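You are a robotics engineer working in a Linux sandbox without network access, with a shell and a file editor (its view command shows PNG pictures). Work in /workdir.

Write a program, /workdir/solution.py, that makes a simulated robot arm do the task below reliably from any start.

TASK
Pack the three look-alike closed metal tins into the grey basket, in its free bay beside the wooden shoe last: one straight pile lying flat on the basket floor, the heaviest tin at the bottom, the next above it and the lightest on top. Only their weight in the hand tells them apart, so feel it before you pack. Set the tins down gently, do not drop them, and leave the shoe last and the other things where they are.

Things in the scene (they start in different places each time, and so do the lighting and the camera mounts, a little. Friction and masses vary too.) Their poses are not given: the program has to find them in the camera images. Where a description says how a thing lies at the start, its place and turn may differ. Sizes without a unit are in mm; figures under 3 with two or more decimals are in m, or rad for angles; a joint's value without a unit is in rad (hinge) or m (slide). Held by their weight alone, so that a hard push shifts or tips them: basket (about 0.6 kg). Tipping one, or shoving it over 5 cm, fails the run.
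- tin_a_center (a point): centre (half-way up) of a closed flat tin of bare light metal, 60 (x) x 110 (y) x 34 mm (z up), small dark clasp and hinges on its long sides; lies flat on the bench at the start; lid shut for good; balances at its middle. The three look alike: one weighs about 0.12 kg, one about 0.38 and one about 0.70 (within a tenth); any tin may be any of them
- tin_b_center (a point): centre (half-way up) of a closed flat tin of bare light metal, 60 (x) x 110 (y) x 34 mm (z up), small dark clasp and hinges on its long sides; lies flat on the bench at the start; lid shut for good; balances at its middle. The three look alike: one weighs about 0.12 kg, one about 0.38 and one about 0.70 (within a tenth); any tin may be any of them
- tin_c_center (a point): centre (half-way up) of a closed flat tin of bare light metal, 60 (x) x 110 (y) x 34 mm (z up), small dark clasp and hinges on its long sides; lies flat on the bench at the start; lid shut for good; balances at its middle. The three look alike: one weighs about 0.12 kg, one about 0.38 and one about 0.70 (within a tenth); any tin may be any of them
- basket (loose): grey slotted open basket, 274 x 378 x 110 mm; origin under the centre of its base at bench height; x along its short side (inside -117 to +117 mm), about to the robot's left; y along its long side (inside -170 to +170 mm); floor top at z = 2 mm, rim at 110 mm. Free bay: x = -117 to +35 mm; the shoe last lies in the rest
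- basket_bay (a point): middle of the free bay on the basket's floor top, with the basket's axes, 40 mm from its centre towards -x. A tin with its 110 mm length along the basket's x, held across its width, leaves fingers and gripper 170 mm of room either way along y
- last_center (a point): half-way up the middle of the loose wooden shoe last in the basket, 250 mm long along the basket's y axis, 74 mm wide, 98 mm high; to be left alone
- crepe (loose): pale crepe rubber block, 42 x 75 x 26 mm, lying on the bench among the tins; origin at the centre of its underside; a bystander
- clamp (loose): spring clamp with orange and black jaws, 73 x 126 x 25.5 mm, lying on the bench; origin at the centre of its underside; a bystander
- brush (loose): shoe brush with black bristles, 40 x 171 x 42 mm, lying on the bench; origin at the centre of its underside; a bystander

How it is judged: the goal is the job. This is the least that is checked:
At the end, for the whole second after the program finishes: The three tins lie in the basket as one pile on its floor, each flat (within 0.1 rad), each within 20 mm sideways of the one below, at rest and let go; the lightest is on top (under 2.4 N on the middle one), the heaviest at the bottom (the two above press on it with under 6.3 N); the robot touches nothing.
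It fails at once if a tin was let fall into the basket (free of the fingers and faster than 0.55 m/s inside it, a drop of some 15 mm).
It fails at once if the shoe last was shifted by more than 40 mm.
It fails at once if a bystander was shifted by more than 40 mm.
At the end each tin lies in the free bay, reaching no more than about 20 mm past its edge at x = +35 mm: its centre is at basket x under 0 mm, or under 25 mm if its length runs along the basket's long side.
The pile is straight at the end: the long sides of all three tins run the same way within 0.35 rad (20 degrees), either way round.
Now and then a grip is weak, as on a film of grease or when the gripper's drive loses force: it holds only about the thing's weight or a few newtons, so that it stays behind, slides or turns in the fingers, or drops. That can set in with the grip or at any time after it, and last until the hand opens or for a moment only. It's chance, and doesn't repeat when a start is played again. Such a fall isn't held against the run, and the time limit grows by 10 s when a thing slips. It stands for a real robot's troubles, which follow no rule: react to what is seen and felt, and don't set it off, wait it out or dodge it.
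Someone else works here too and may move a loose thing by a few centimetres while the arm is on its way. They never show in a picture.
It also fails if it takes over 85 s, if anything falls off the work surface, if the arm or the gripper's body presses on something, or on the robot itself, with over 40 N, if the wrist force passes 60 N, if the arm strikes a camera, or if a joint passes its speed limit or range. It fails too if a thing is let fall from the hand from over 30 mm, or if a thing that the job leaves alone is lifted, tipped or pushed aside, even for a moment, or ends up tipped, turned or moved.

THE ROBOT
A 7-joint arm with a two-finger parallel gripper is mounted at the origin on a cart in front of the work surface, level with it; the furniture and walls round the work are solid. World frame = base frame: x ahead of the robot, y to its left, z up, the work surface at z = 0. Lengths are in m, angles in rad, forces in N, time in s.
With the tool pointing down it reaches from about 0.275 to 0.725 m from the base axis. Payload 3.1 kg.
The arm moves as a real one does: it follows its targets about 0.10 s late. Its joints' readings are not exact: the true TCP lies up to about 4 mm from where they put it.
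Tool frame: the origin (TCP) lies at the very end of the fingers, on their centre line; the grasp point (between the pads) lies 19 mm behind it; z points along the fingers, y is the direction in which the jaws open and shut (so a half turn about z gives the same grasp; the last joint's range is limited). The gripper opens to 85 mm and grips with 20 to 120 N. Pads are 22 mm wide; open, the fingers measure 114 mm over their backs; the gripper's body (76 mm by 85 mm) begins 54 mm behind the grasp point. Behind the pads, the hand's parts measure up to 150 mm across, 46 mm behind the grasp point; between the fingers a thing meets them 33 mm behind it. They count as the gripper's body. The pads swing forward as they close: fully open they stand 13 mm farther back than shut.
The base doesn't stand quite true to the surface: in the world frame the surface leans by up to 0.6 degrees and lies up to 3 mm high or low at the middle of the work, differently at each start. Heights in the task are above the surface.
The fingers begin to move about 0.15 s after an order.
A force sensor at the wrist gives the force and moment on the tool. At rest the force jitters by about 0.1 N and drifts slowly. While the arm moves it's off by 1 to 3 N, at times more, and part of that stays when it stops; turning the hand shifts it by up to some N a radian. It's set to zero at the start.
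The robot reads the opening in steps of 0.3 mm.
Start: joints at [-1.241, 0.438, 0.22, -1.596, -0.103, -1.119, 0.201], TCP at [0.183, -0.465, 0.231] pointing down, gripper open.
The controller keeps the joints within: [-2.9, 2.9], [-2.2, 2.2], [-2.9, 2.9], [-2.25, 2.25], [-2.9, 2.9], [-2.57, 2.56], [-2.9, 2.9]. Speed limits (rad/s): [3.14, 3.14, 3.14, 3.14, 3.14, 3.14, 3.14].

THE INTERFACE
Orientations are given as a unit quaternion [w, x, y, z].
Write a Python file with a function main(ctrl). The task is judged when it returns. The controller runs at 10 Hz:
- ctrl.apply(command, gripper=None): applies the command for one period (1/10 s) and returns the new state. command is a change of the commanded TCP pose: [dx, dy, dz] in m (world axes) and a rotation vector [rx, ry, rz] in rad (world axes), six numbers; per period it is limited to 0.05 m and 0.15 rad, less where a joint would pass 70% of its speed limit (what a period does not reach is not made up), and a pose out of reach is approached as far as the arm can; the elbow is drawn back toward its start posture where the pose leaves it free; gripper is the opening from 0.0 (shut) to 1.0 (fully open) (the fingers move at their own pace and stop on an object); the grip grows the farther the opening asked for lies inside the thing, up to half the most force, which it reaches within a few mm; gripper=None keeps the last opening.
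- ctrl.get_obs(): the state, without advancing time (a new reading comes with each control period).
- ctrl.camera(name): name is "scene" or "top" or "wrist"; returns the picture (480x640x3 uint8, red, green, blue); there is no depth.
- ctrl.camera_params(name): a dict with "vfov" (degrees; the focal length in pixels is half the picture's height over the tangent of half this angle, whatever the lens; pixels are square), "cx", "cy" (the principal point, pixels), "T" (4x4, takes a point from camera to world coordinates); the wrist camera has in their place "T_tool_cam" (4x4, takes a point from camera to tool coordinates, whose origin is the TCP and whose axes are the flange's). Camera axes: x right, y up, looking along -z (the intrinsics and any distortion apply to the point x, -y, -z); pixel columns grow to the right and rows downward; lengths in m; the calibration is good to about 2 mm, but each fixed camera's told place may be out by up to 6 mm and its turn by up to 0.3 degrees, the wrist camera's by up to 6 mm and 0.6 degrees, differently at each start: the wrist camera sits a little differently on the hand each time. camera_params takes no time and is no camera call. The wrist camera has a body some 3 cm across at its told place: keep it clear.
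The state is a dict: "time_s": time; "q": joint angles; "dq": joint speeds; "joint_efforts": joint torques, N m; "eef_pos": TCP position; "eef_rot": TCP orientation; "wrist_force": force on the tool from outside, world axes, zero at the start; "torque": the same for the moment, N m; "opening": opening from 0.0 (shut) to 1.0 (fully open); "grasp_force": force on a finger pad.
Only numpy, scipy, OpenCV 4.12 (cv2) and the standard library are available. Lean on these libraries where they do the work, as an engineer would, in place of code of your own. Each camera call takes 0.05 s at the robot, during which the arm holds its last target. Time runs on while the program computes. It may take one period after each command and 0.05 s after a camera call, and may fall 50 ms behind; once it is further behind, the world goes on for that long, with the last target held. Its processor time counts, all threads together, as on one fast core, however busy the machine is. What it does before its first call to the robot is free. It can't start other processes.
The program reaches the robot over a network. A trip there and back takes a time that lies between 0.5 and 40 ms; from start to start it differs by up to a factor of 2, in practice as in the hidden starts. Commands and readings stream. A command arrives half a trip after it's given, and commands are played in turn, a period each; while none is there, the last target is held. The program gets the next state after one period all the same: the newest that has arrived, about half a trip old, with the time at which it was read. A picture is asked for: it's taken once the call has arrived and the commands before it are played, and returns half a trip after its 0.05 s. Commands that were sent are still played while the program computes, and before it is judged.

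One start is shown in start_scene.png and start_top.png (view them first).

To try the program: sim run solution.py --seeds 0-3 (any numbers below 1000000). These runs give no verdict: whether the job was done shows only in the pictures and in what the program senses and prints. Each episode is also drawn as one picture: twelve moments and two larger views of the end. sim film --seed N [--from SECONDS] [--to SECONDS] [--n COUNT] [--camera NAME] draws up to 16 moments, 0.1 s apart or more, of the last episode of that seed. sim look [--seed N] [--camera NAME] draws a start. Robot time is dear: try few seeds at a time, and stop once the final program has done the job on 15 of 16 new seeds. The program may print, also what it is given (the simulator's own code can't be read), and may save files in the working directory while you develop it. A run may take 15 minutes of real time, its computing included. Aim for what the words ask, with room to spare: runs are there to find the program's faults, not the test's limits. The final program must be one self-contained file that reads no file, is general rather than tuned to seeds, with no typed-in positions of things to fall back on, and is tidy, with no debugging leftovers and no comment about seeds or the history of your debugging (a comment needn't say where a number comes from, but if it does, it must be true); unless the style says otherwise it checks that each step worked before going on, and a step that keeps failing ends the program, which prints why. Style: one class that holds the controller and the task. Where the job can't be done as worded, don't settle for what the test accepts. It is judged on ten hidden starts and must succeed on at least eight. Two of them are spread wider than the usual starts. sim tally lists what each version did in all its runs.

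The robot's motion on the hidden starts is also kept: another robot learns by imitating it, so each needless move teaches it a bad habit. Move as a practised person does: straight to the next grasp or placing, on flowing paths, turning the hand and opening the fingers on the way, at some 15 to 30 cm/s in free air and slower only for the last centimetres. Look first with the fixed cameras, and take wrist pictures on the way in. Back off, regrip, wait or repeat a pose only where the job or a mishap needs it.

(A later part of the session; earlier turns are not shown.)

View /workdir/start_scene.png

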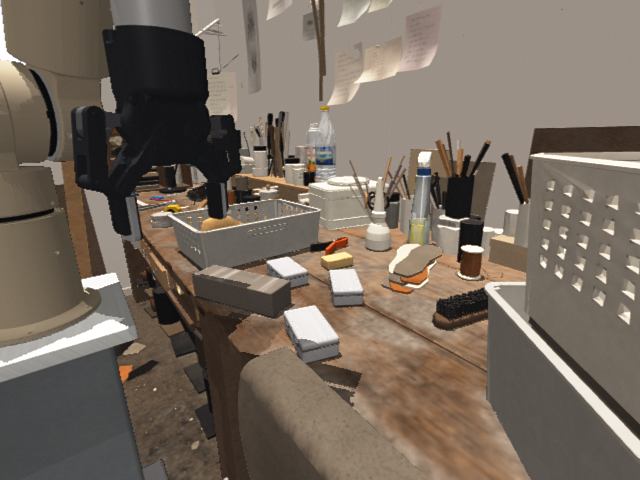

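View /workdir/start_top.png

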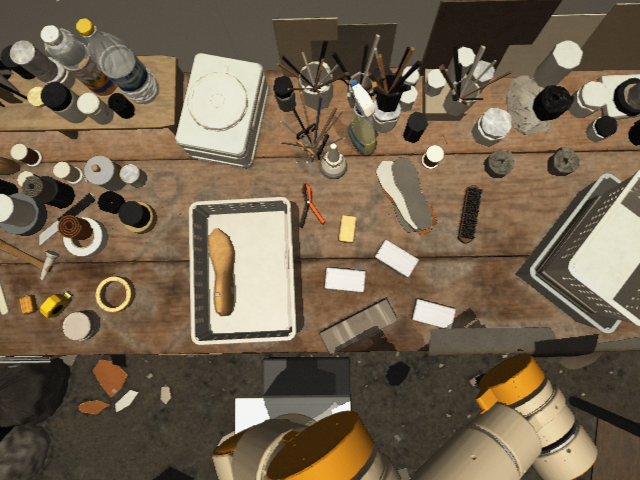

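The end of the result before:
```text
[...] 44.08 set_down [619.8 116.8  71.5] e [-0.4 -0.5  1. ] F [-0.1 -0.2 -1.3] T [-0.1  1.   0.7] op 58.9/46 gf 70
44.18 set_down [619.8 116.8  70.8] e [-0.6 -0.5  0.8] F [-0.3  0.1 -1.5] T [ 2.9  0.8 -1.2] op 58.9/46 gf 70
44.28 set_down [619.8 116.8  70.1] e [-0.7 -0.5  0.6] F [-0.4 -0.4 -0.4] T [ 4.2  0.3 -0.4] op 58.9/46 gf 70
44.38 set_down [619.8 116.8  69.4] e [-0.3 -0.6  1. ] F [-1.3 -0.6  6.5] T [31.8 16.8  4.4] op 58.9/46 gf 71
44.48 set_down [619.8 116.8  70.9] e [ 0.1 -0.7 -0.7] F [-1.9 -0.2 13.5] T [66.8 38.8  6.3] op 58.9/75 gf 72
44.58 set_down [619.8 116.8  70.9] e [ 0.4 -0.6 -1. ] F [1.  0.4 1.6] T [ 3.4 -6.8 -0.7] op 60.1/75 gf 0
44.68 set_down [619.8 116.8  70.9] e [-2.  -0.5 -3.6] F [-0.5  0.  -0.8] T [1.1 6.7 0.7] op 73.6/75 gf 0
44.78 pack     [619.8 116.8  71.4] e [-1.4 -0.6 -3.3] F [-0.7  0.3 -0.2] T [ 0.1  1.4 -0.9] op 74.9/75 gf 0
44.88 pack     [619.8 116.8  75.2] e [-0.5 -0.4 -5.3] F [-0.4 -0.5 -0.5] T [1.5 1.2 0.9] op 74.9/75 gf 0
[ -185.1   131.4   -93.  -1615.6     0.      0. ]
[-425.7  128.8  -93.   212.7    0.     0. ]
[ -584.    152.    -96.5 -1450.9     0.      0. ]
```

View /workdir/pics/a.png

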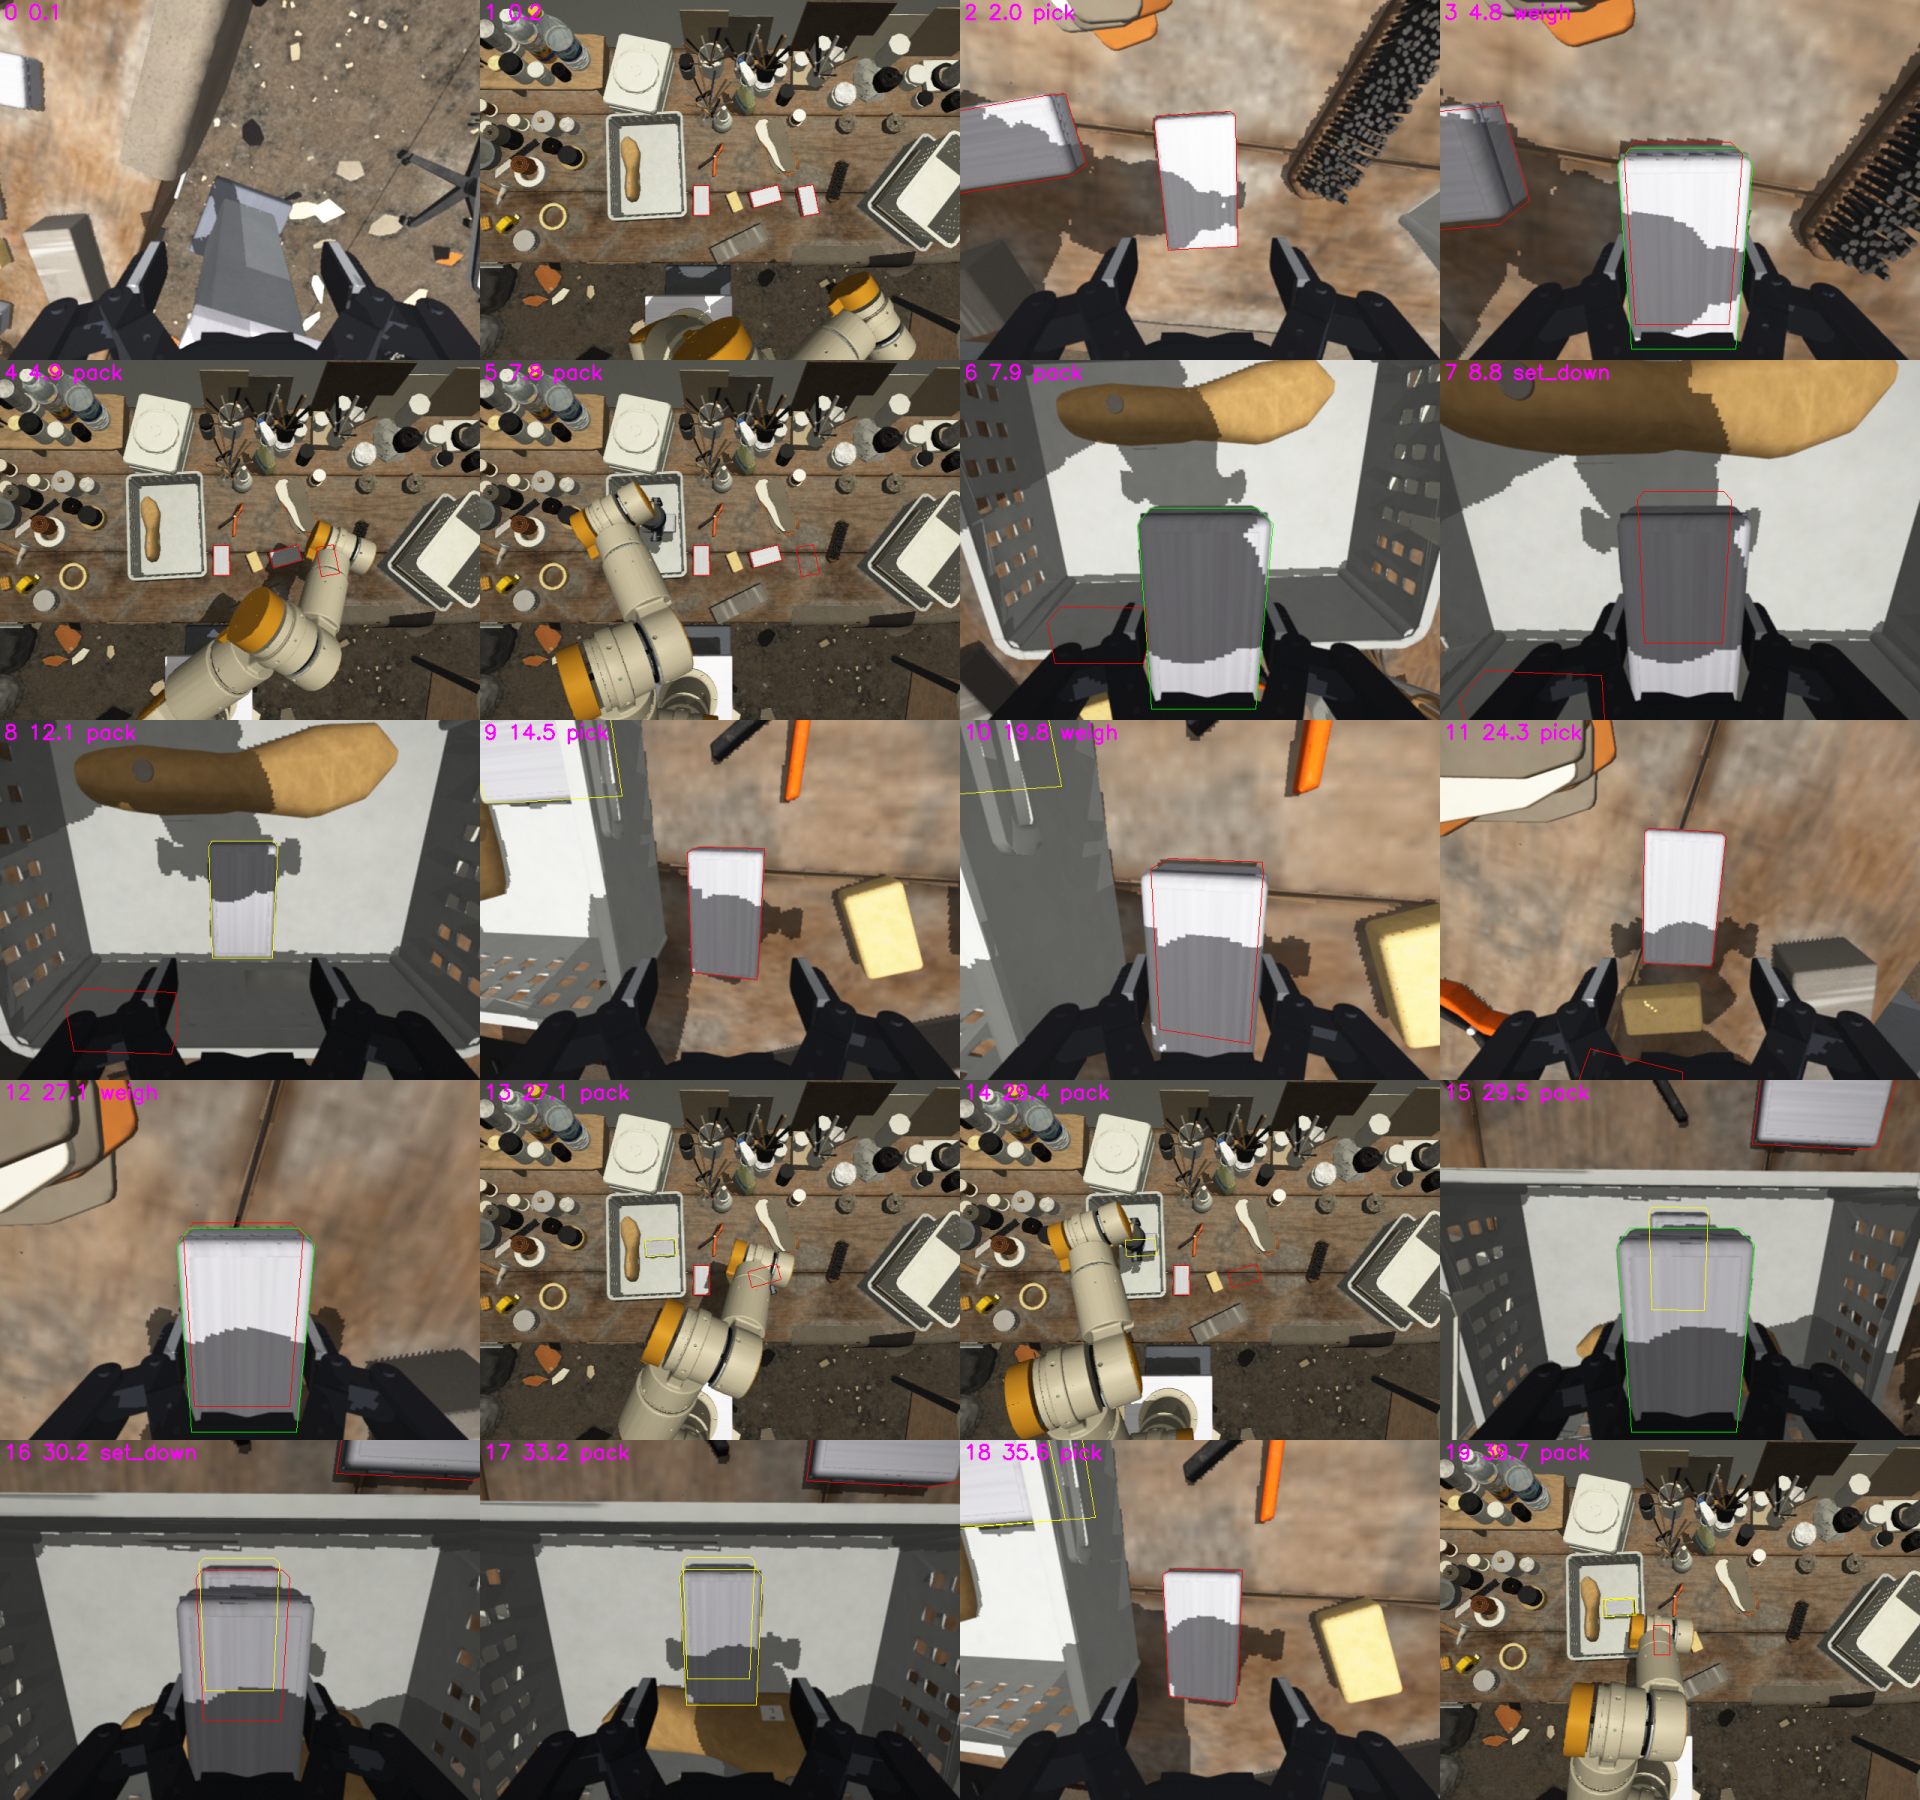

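```bash
cd /workdir && sim run solution.py --seeds 208-215 2>&1 | cut -c1-140
```

```text
seed 208: ran (43.19 s, 0.08 s of it while the program computed)
  peaks (forces smoothed over 0.04 s; joint_speed as a share of its limit): {'wrist_N': 10.4, 'joint_speed': 0.27}
  printed:
    A tin weighs 7.1 N: the heaviest.
    Mishap: the tin slid in the fingers.
    A tin weighs 1.0 N: the lightest.
    A tin weighs 3.5 N: the middle.
    Done: the three tins are piled in the basket.
seed 209: ran (37.56 s, 0.09 s of it while the program computed)
  peaks (forces smoothed over 0.04 s; joint_speed as a share of its limit): {'wrist_N': 16.33, 'joint_speed': 0.4}
  printed:
    A tin weighs 7.1 N: the heaviest.
    A tin weighs 1.2 N: the lightest.
    A tin weighs 3.8 N: the middle.
    Done: the three tins are piled in the basket.
seed 210: ran (40.13 s, 0.08 s of it while the program computed)
  peaks (forces smoothed over 0.04 s; joint_speed as a share of its limit): {'wrist_N': 19.88, 'joint_speed': 0.45}
  printed:
    A tin weighs 3.7 N: the middle.
    A tin weighs 7.0 N: the heaviest.
    A tin weighs 1.2 N: the lightest.
    Done: the three tins are piled in the basket.
seed 211: ran (57.15 s, 0.4 s of it while the program computed)
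  peaks (forces smoothed over 0.04 s; joint_speed as a share of its limit): {'wrist_N': 17.42, 'joint_speed': 0.4}
  printed:
    A tin weighs 3.4 N: the middle.
    A tin weighs 1.1 N: the lightest.
    Mishap: the tin slid in the fingers.
    Mishap: the tin slid in the fingers.
    A tin weighs 6.2 N: the heaviest.
    Done: the three tins are piled in the basket.
seed 212: ran (43.03 s, 0.07 s of it while the program computed)
  peaks (forces smoothed over 0.04 s; joint_speed as a share of its limit): {'wrist_N': 22.2, 'joint_speed': 0.41}
  printed:
    A tin weighs 6.5 N: the heaviest.
    Mishap: the tin slid in the fingers.
    A tin weighs 1.2 N: the lightest.
    A tin weighs 3.7 N: the middle.
    Done: the three tins are piled in the basket.
seed 213: ran (38.73 s, 0.09 s of it while the program computed)
  peaks (forces smoothed over 0.04 s; joint_speed as a share of its limit): {'wrist_N': 10.21, 'joint_speed': 0.27}
  printed:
    A tin weighs 1.2 N: the lightest.
    A tin weighs 6.8 N: the heaviest.
    A tin weighs 4.1 N: the middle.
    Done: the three tins are piled in the basket.
seed 214: ran (39.11 s, 0.08 s of it while the program computed)
  peaks (forces smoothed over 0.04 s; joint_speed as a share of its limit): {'wrist_N': 23.85, 'joint_speed': 0.41}
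  printed:
    A tin weighs 1.2 N: the lightest.
    A tin weighs 6.8 N: the heaviest.
    A tin weighs 3.7 N: the middle.
    Done: the three tins are piled in the basket.
seed 215: ran (37.13 s, 0.08 s of it while the program computed)
  peaks (forces smoothed over 0.04 s; joint_speed as a share of its limit): {'wrist_N': 11.63, 'joint_speed': 0.19}
  printed:
    A tin weighs 6.8 N: the heaviest.
    A tin weighs 1.0 N: the lightest.
    A tin weighs 3.9 N: the middle.
    Done: the three tins are piled in the basket.
seed 208 drawn, picture: /workdir/pics/film_94_208.png
seed 209 drawn, picture: /workdir/pics/film_94_209.png
seed 210 drawn, picture: /workdir/pics/film_94_210.png
seed 211 drawn, picture: /workdir/pics/film_94_211.png
seed 212 drawn, picture: /workdir/pics/film_94_212.png
seed 213 drawn, picture: /workdir/pics/film_94_213.png
seed 214 drawn, picture: /workdir/pics/film_94_214.png
seed 215 drawn, picture: /workdir/pics/film_94_215.png
8 run
```

```bash
cd /workdir && python3 - <<'E'
import cv2,glob,numpy as np
W=[];D=[]
for s in range(200,216):
    im=cv2.imread(glob.glob(f'pics/film_*_{s}.png')[0] if s!=202 else 'pics/film_85_202.png')
    w=cv2.resize(im[675:,:600],(480,360)); W.append(cv2.putText(w,str(s),(380,30),0,1,(255,0,255),2))
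cv2.imwrite('pics/ends.png',np.vstack([np.hstack(W[i:i+4]) for i in range(0,16,4)]))
E
sim film --seed 200 --camera top --n 2; sim film --seed 211 --camera wrist --from 12 --to 30 --n 16; sim tally | tail -5
```

View /workdir/pics/ends.png

```text
picture: /workdir/pics/part_3_200.png
picture: /workdir/pics/part_4_211.png
version 10, devi.py: 4 runs, on seeds 37,40-42; peak wrist force 31 N, highest fall 85 mm, largest shift of a thing to be left alone 700 mm
version 11, solution.py: 6 runs, on seeds 100-105; peak wrist force 35 N, highest fall 2 mm, largest shift of a thing to be left alone 626 mm
version 12, dev.py: 2 runs, on seeds 102-103; peak wrist force 35 N, highest fall 2 mm, largest shift of a thing to be left alone 628 mm
version 13, solution.py as it stands: 18 runs, on seeds 102-103,200-215; peak wrist force 34 N, highest fall 2 mm, largest shift of a thing to be left alone 672 mm
version 14, dev.py: 1 runs, on seeds 202; peak wrist force 34 N, highest fall 2 mm, largest shift of a thing to be left alone 567 mm
```

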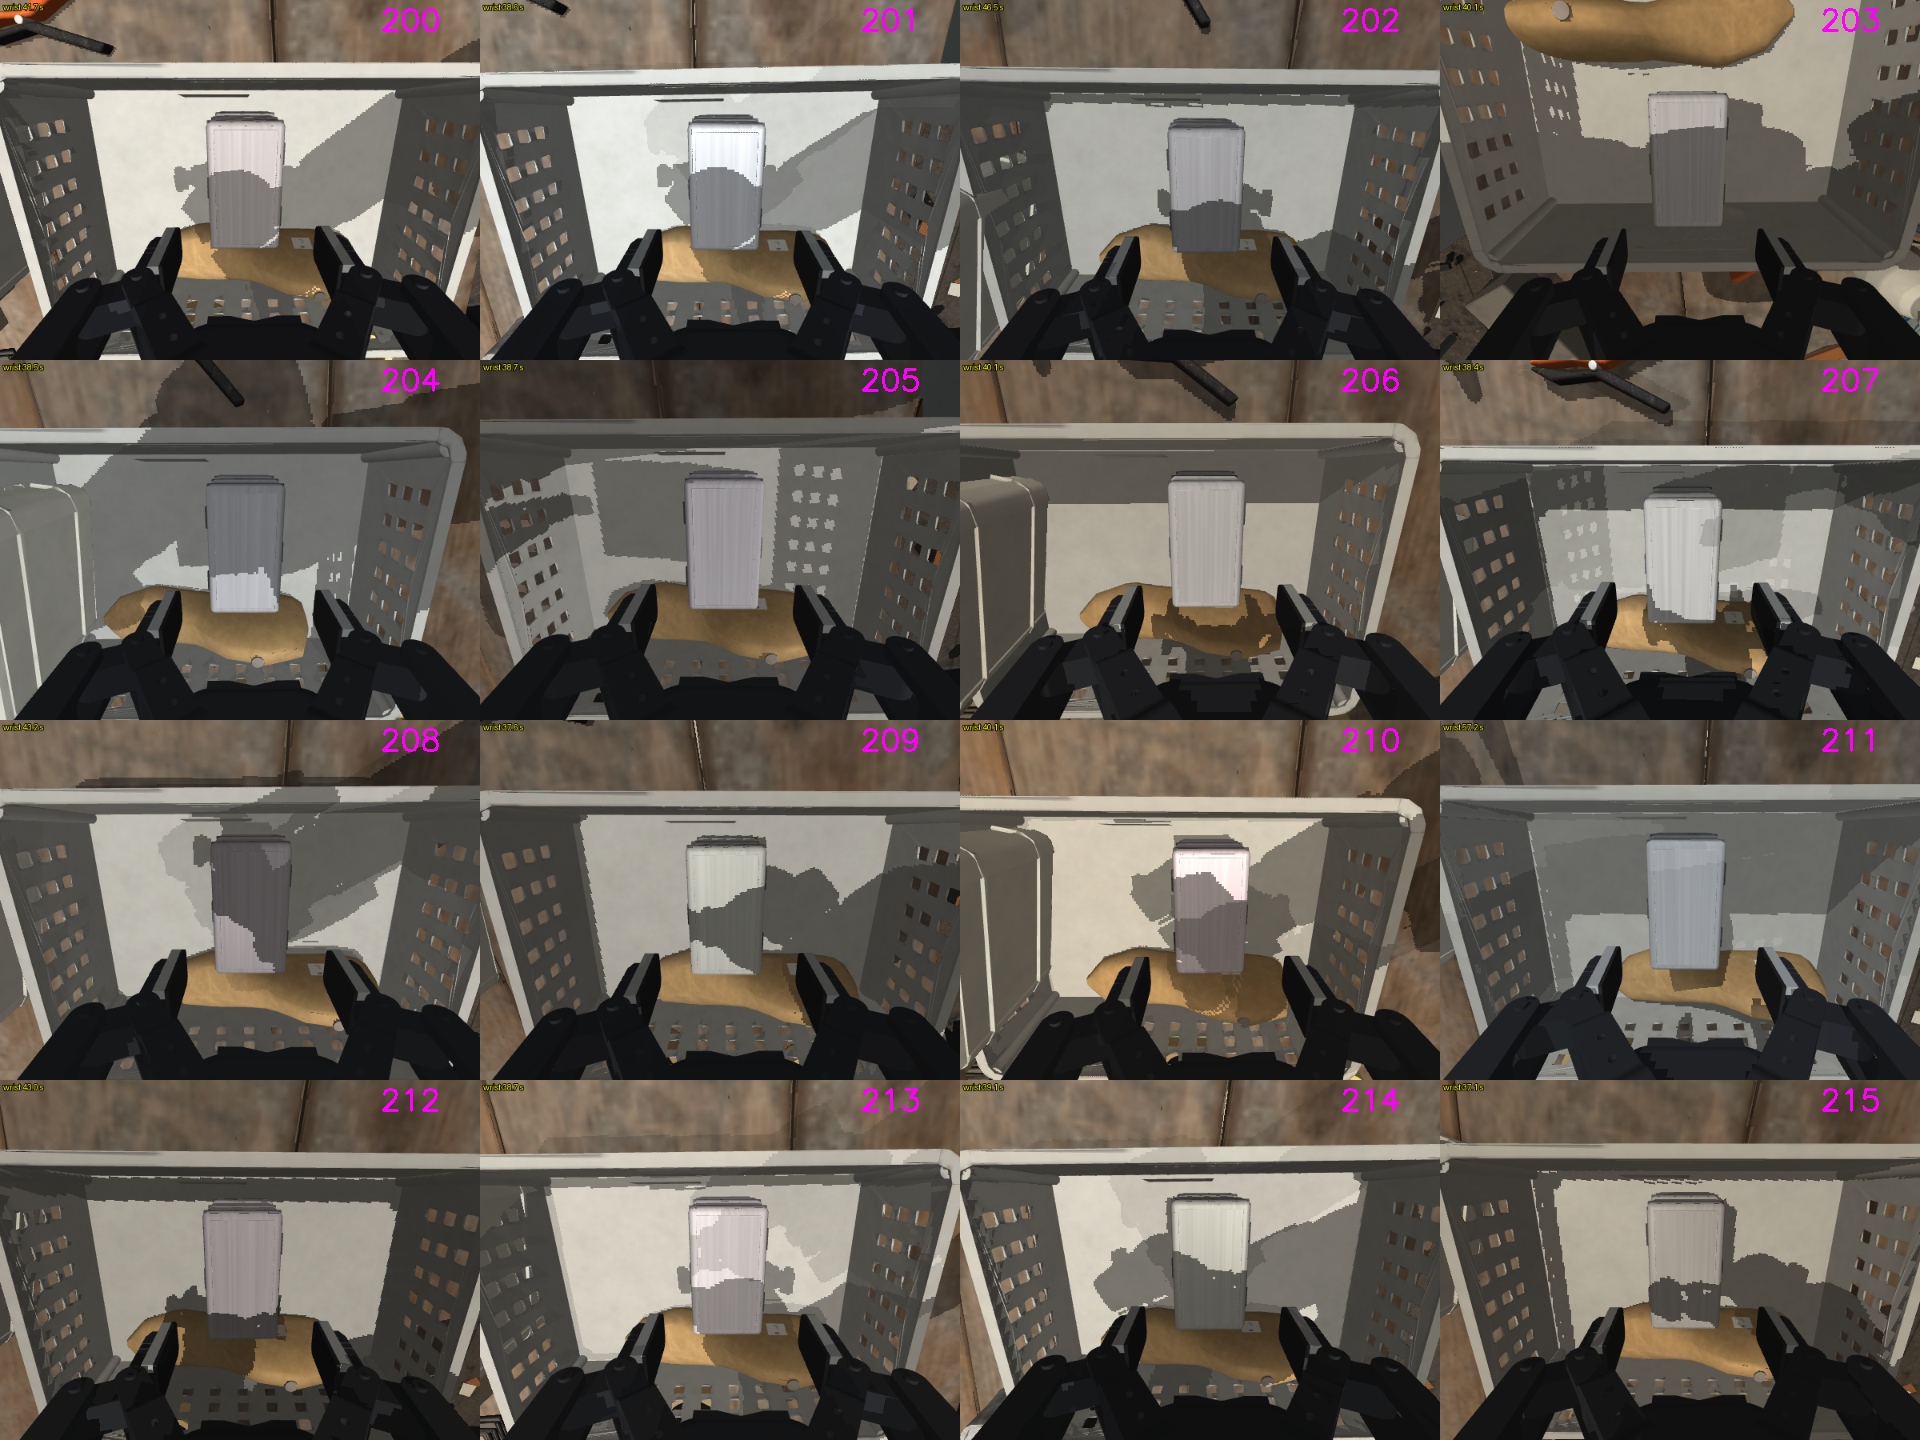

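```bash
cd /workdir && python3 -c "
import cv2;print(cv2.imread('pics/part_3_200.png').shape)"; sim film --seed 211 --camera wrist --from 16 --to 25 --n 16; for s in $(seq 201 215); do sim film --seed $s --camera top --n 2; done
```

View /workdir/pics/part_4_211.png

```text
(450, 1200, 3)
picture: /workdir/pics/part_5_211.png
picture: /workdir/pics/part_6_201.png
picture: /workdir/pics/part_7_202.png
picture: /workdir/pics/part_8_203.png
picture: /workdir/pics/part_9_204.png
picture: /workdir/pics/part_10_205.png
picture: /workdir/pics/part_11_206.png
picture: /workdir/pics/part_12_207.png
picture: /workdir/pics/part_13_208.png
picture: /workdir/pics/part_14_209.png
picture: /workdir/pics/part_15_210.png
picture: /workdir/pics/part_16_211.png
picture: /workdir/pics/part_17_212.png
picture: /workdir/pics/part_18_213.png
picture: /workdir/pics/part_19_214.png
picture: /workdir/pics/part_20_215.png
```

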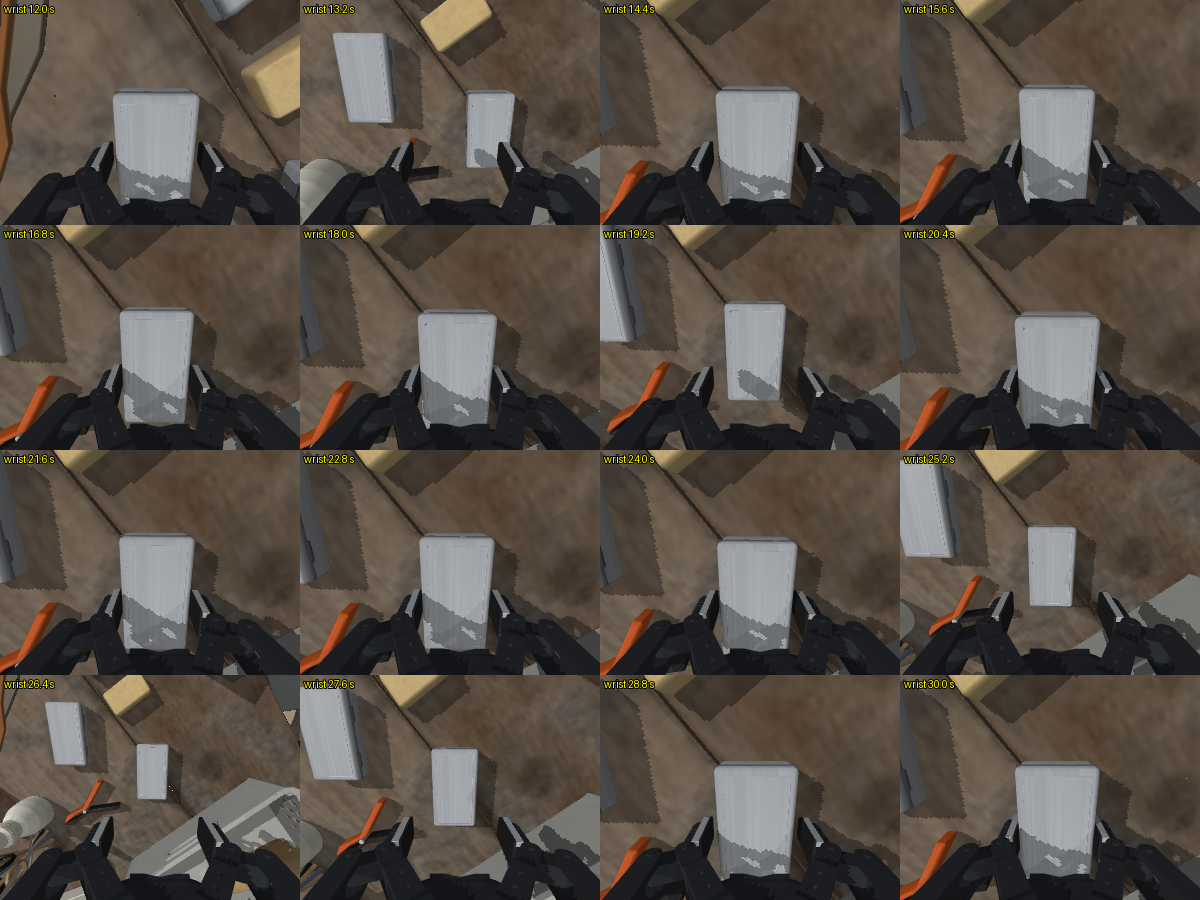

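```bash
cd /workdir && python3 - <<'E'
import cv2,glob,numpy as np
D=[]
for s in range(200,216):
    f=[x for x in glob.glob(f'pics/part_*_{s}.png') if cv2.imread(x).shape[0]==450][0]
    im=cv2.imread(f); a,b=[cv2.cvtColor(x,cv2.COLOR_BGR2GRAY) for x in (im[:,:600],im[:,600:])]
    d=np.dstack([b,b,a])[110:370,120:500]
    D.append(cv2.putText(cv2.resize(d,(494,338)),str(s),(420,30),0,1,(255,0,255),2))
cv2.imwrite('pics/diff.png',np.vstack([np.hstack(D[i:i+4]) for i in range(0,16,4)]))
E
grep -n -i -E "seed|debug|todo|open\(" solution.py; awk 'length>120' solution.py; wc -l solution.py
```

View /workdir/pics/diff.png

```text
1069 solution.py
```

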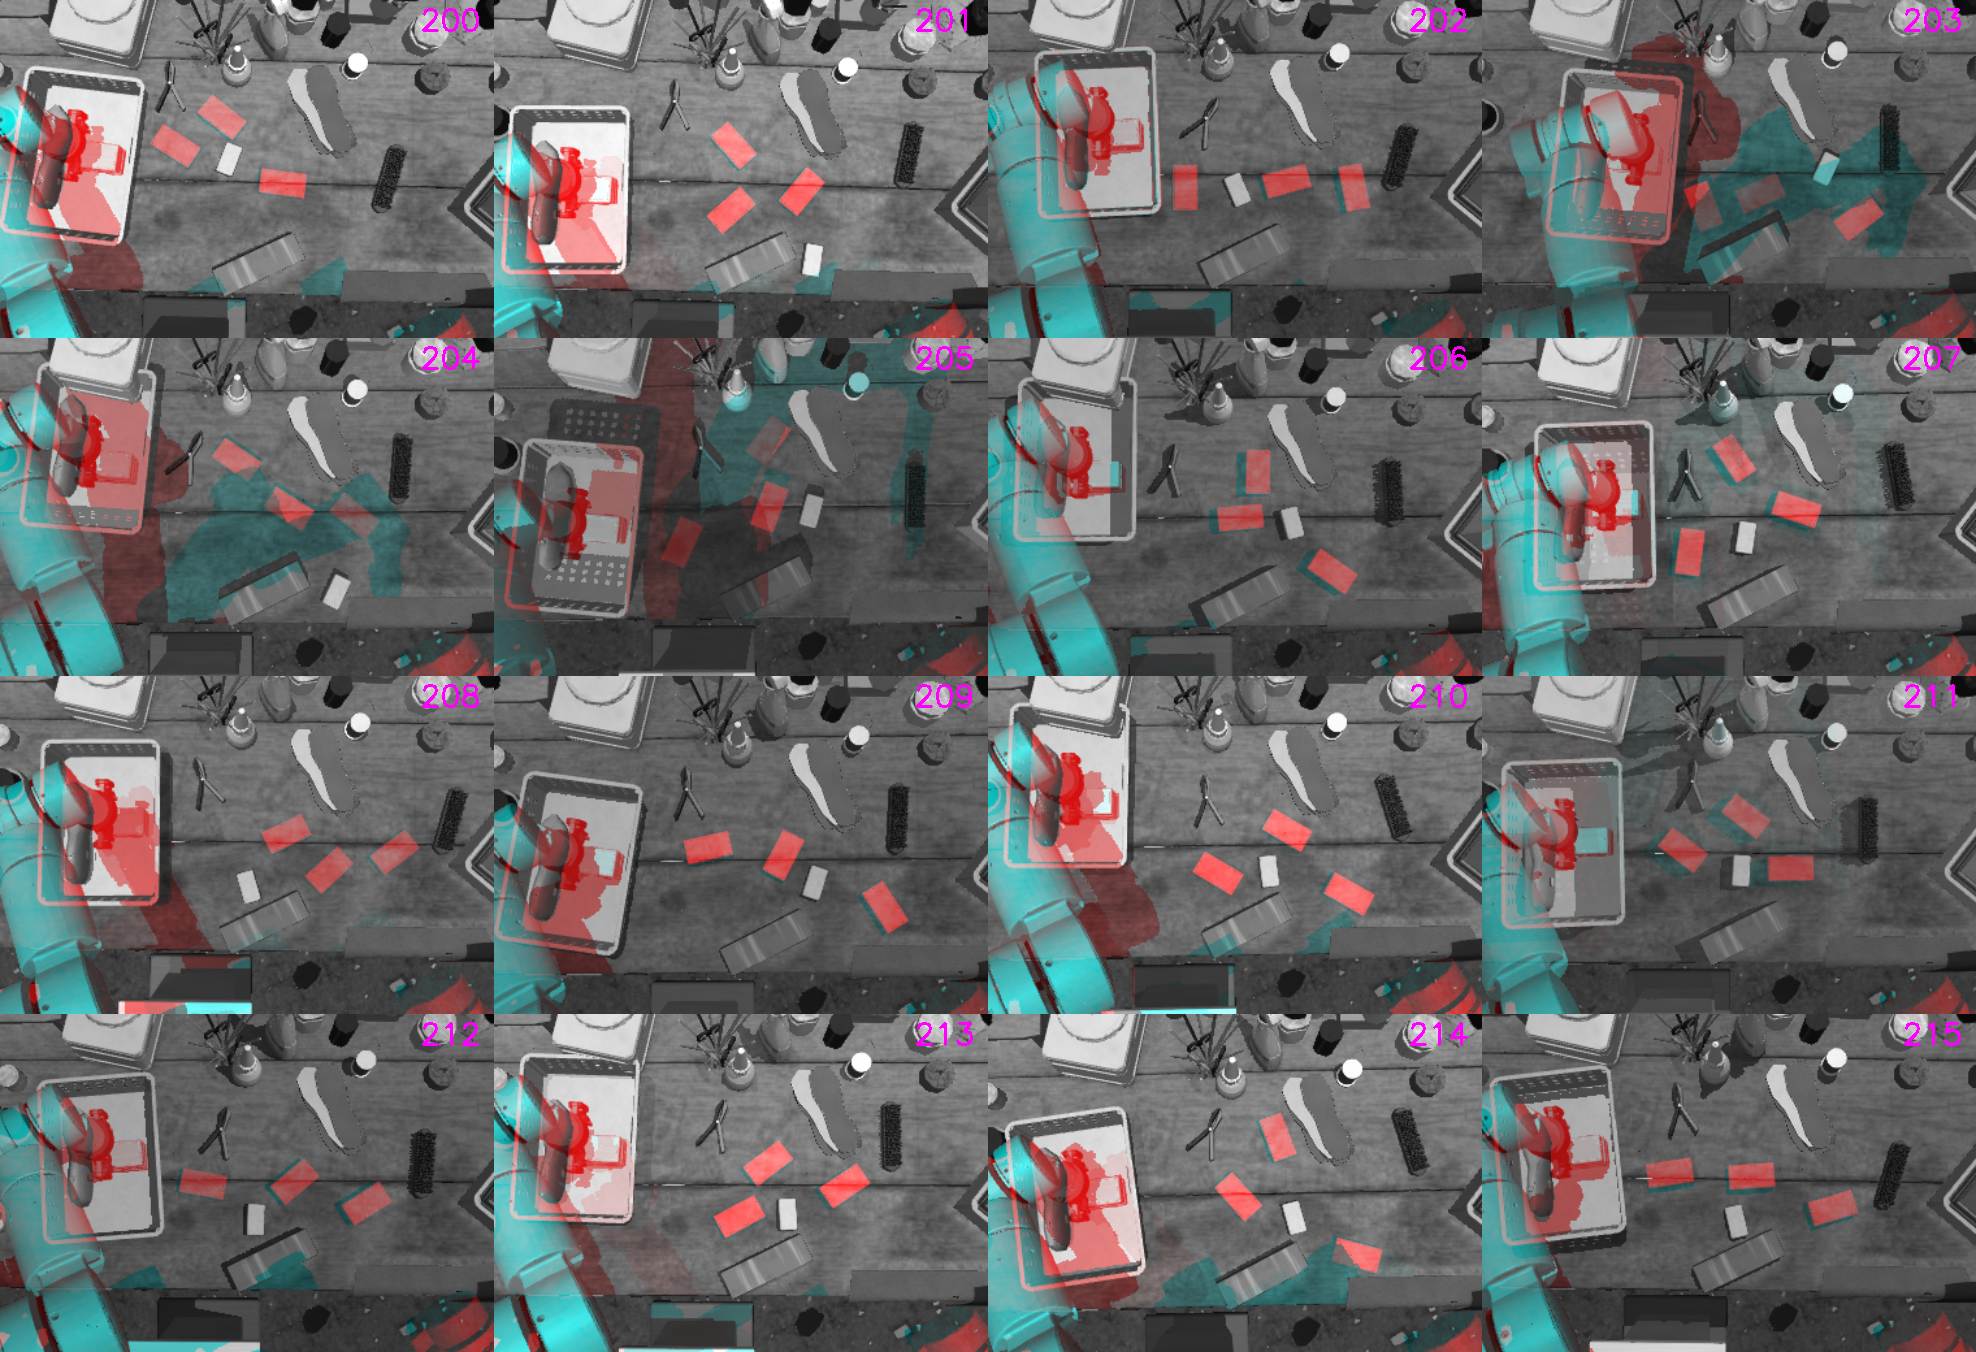

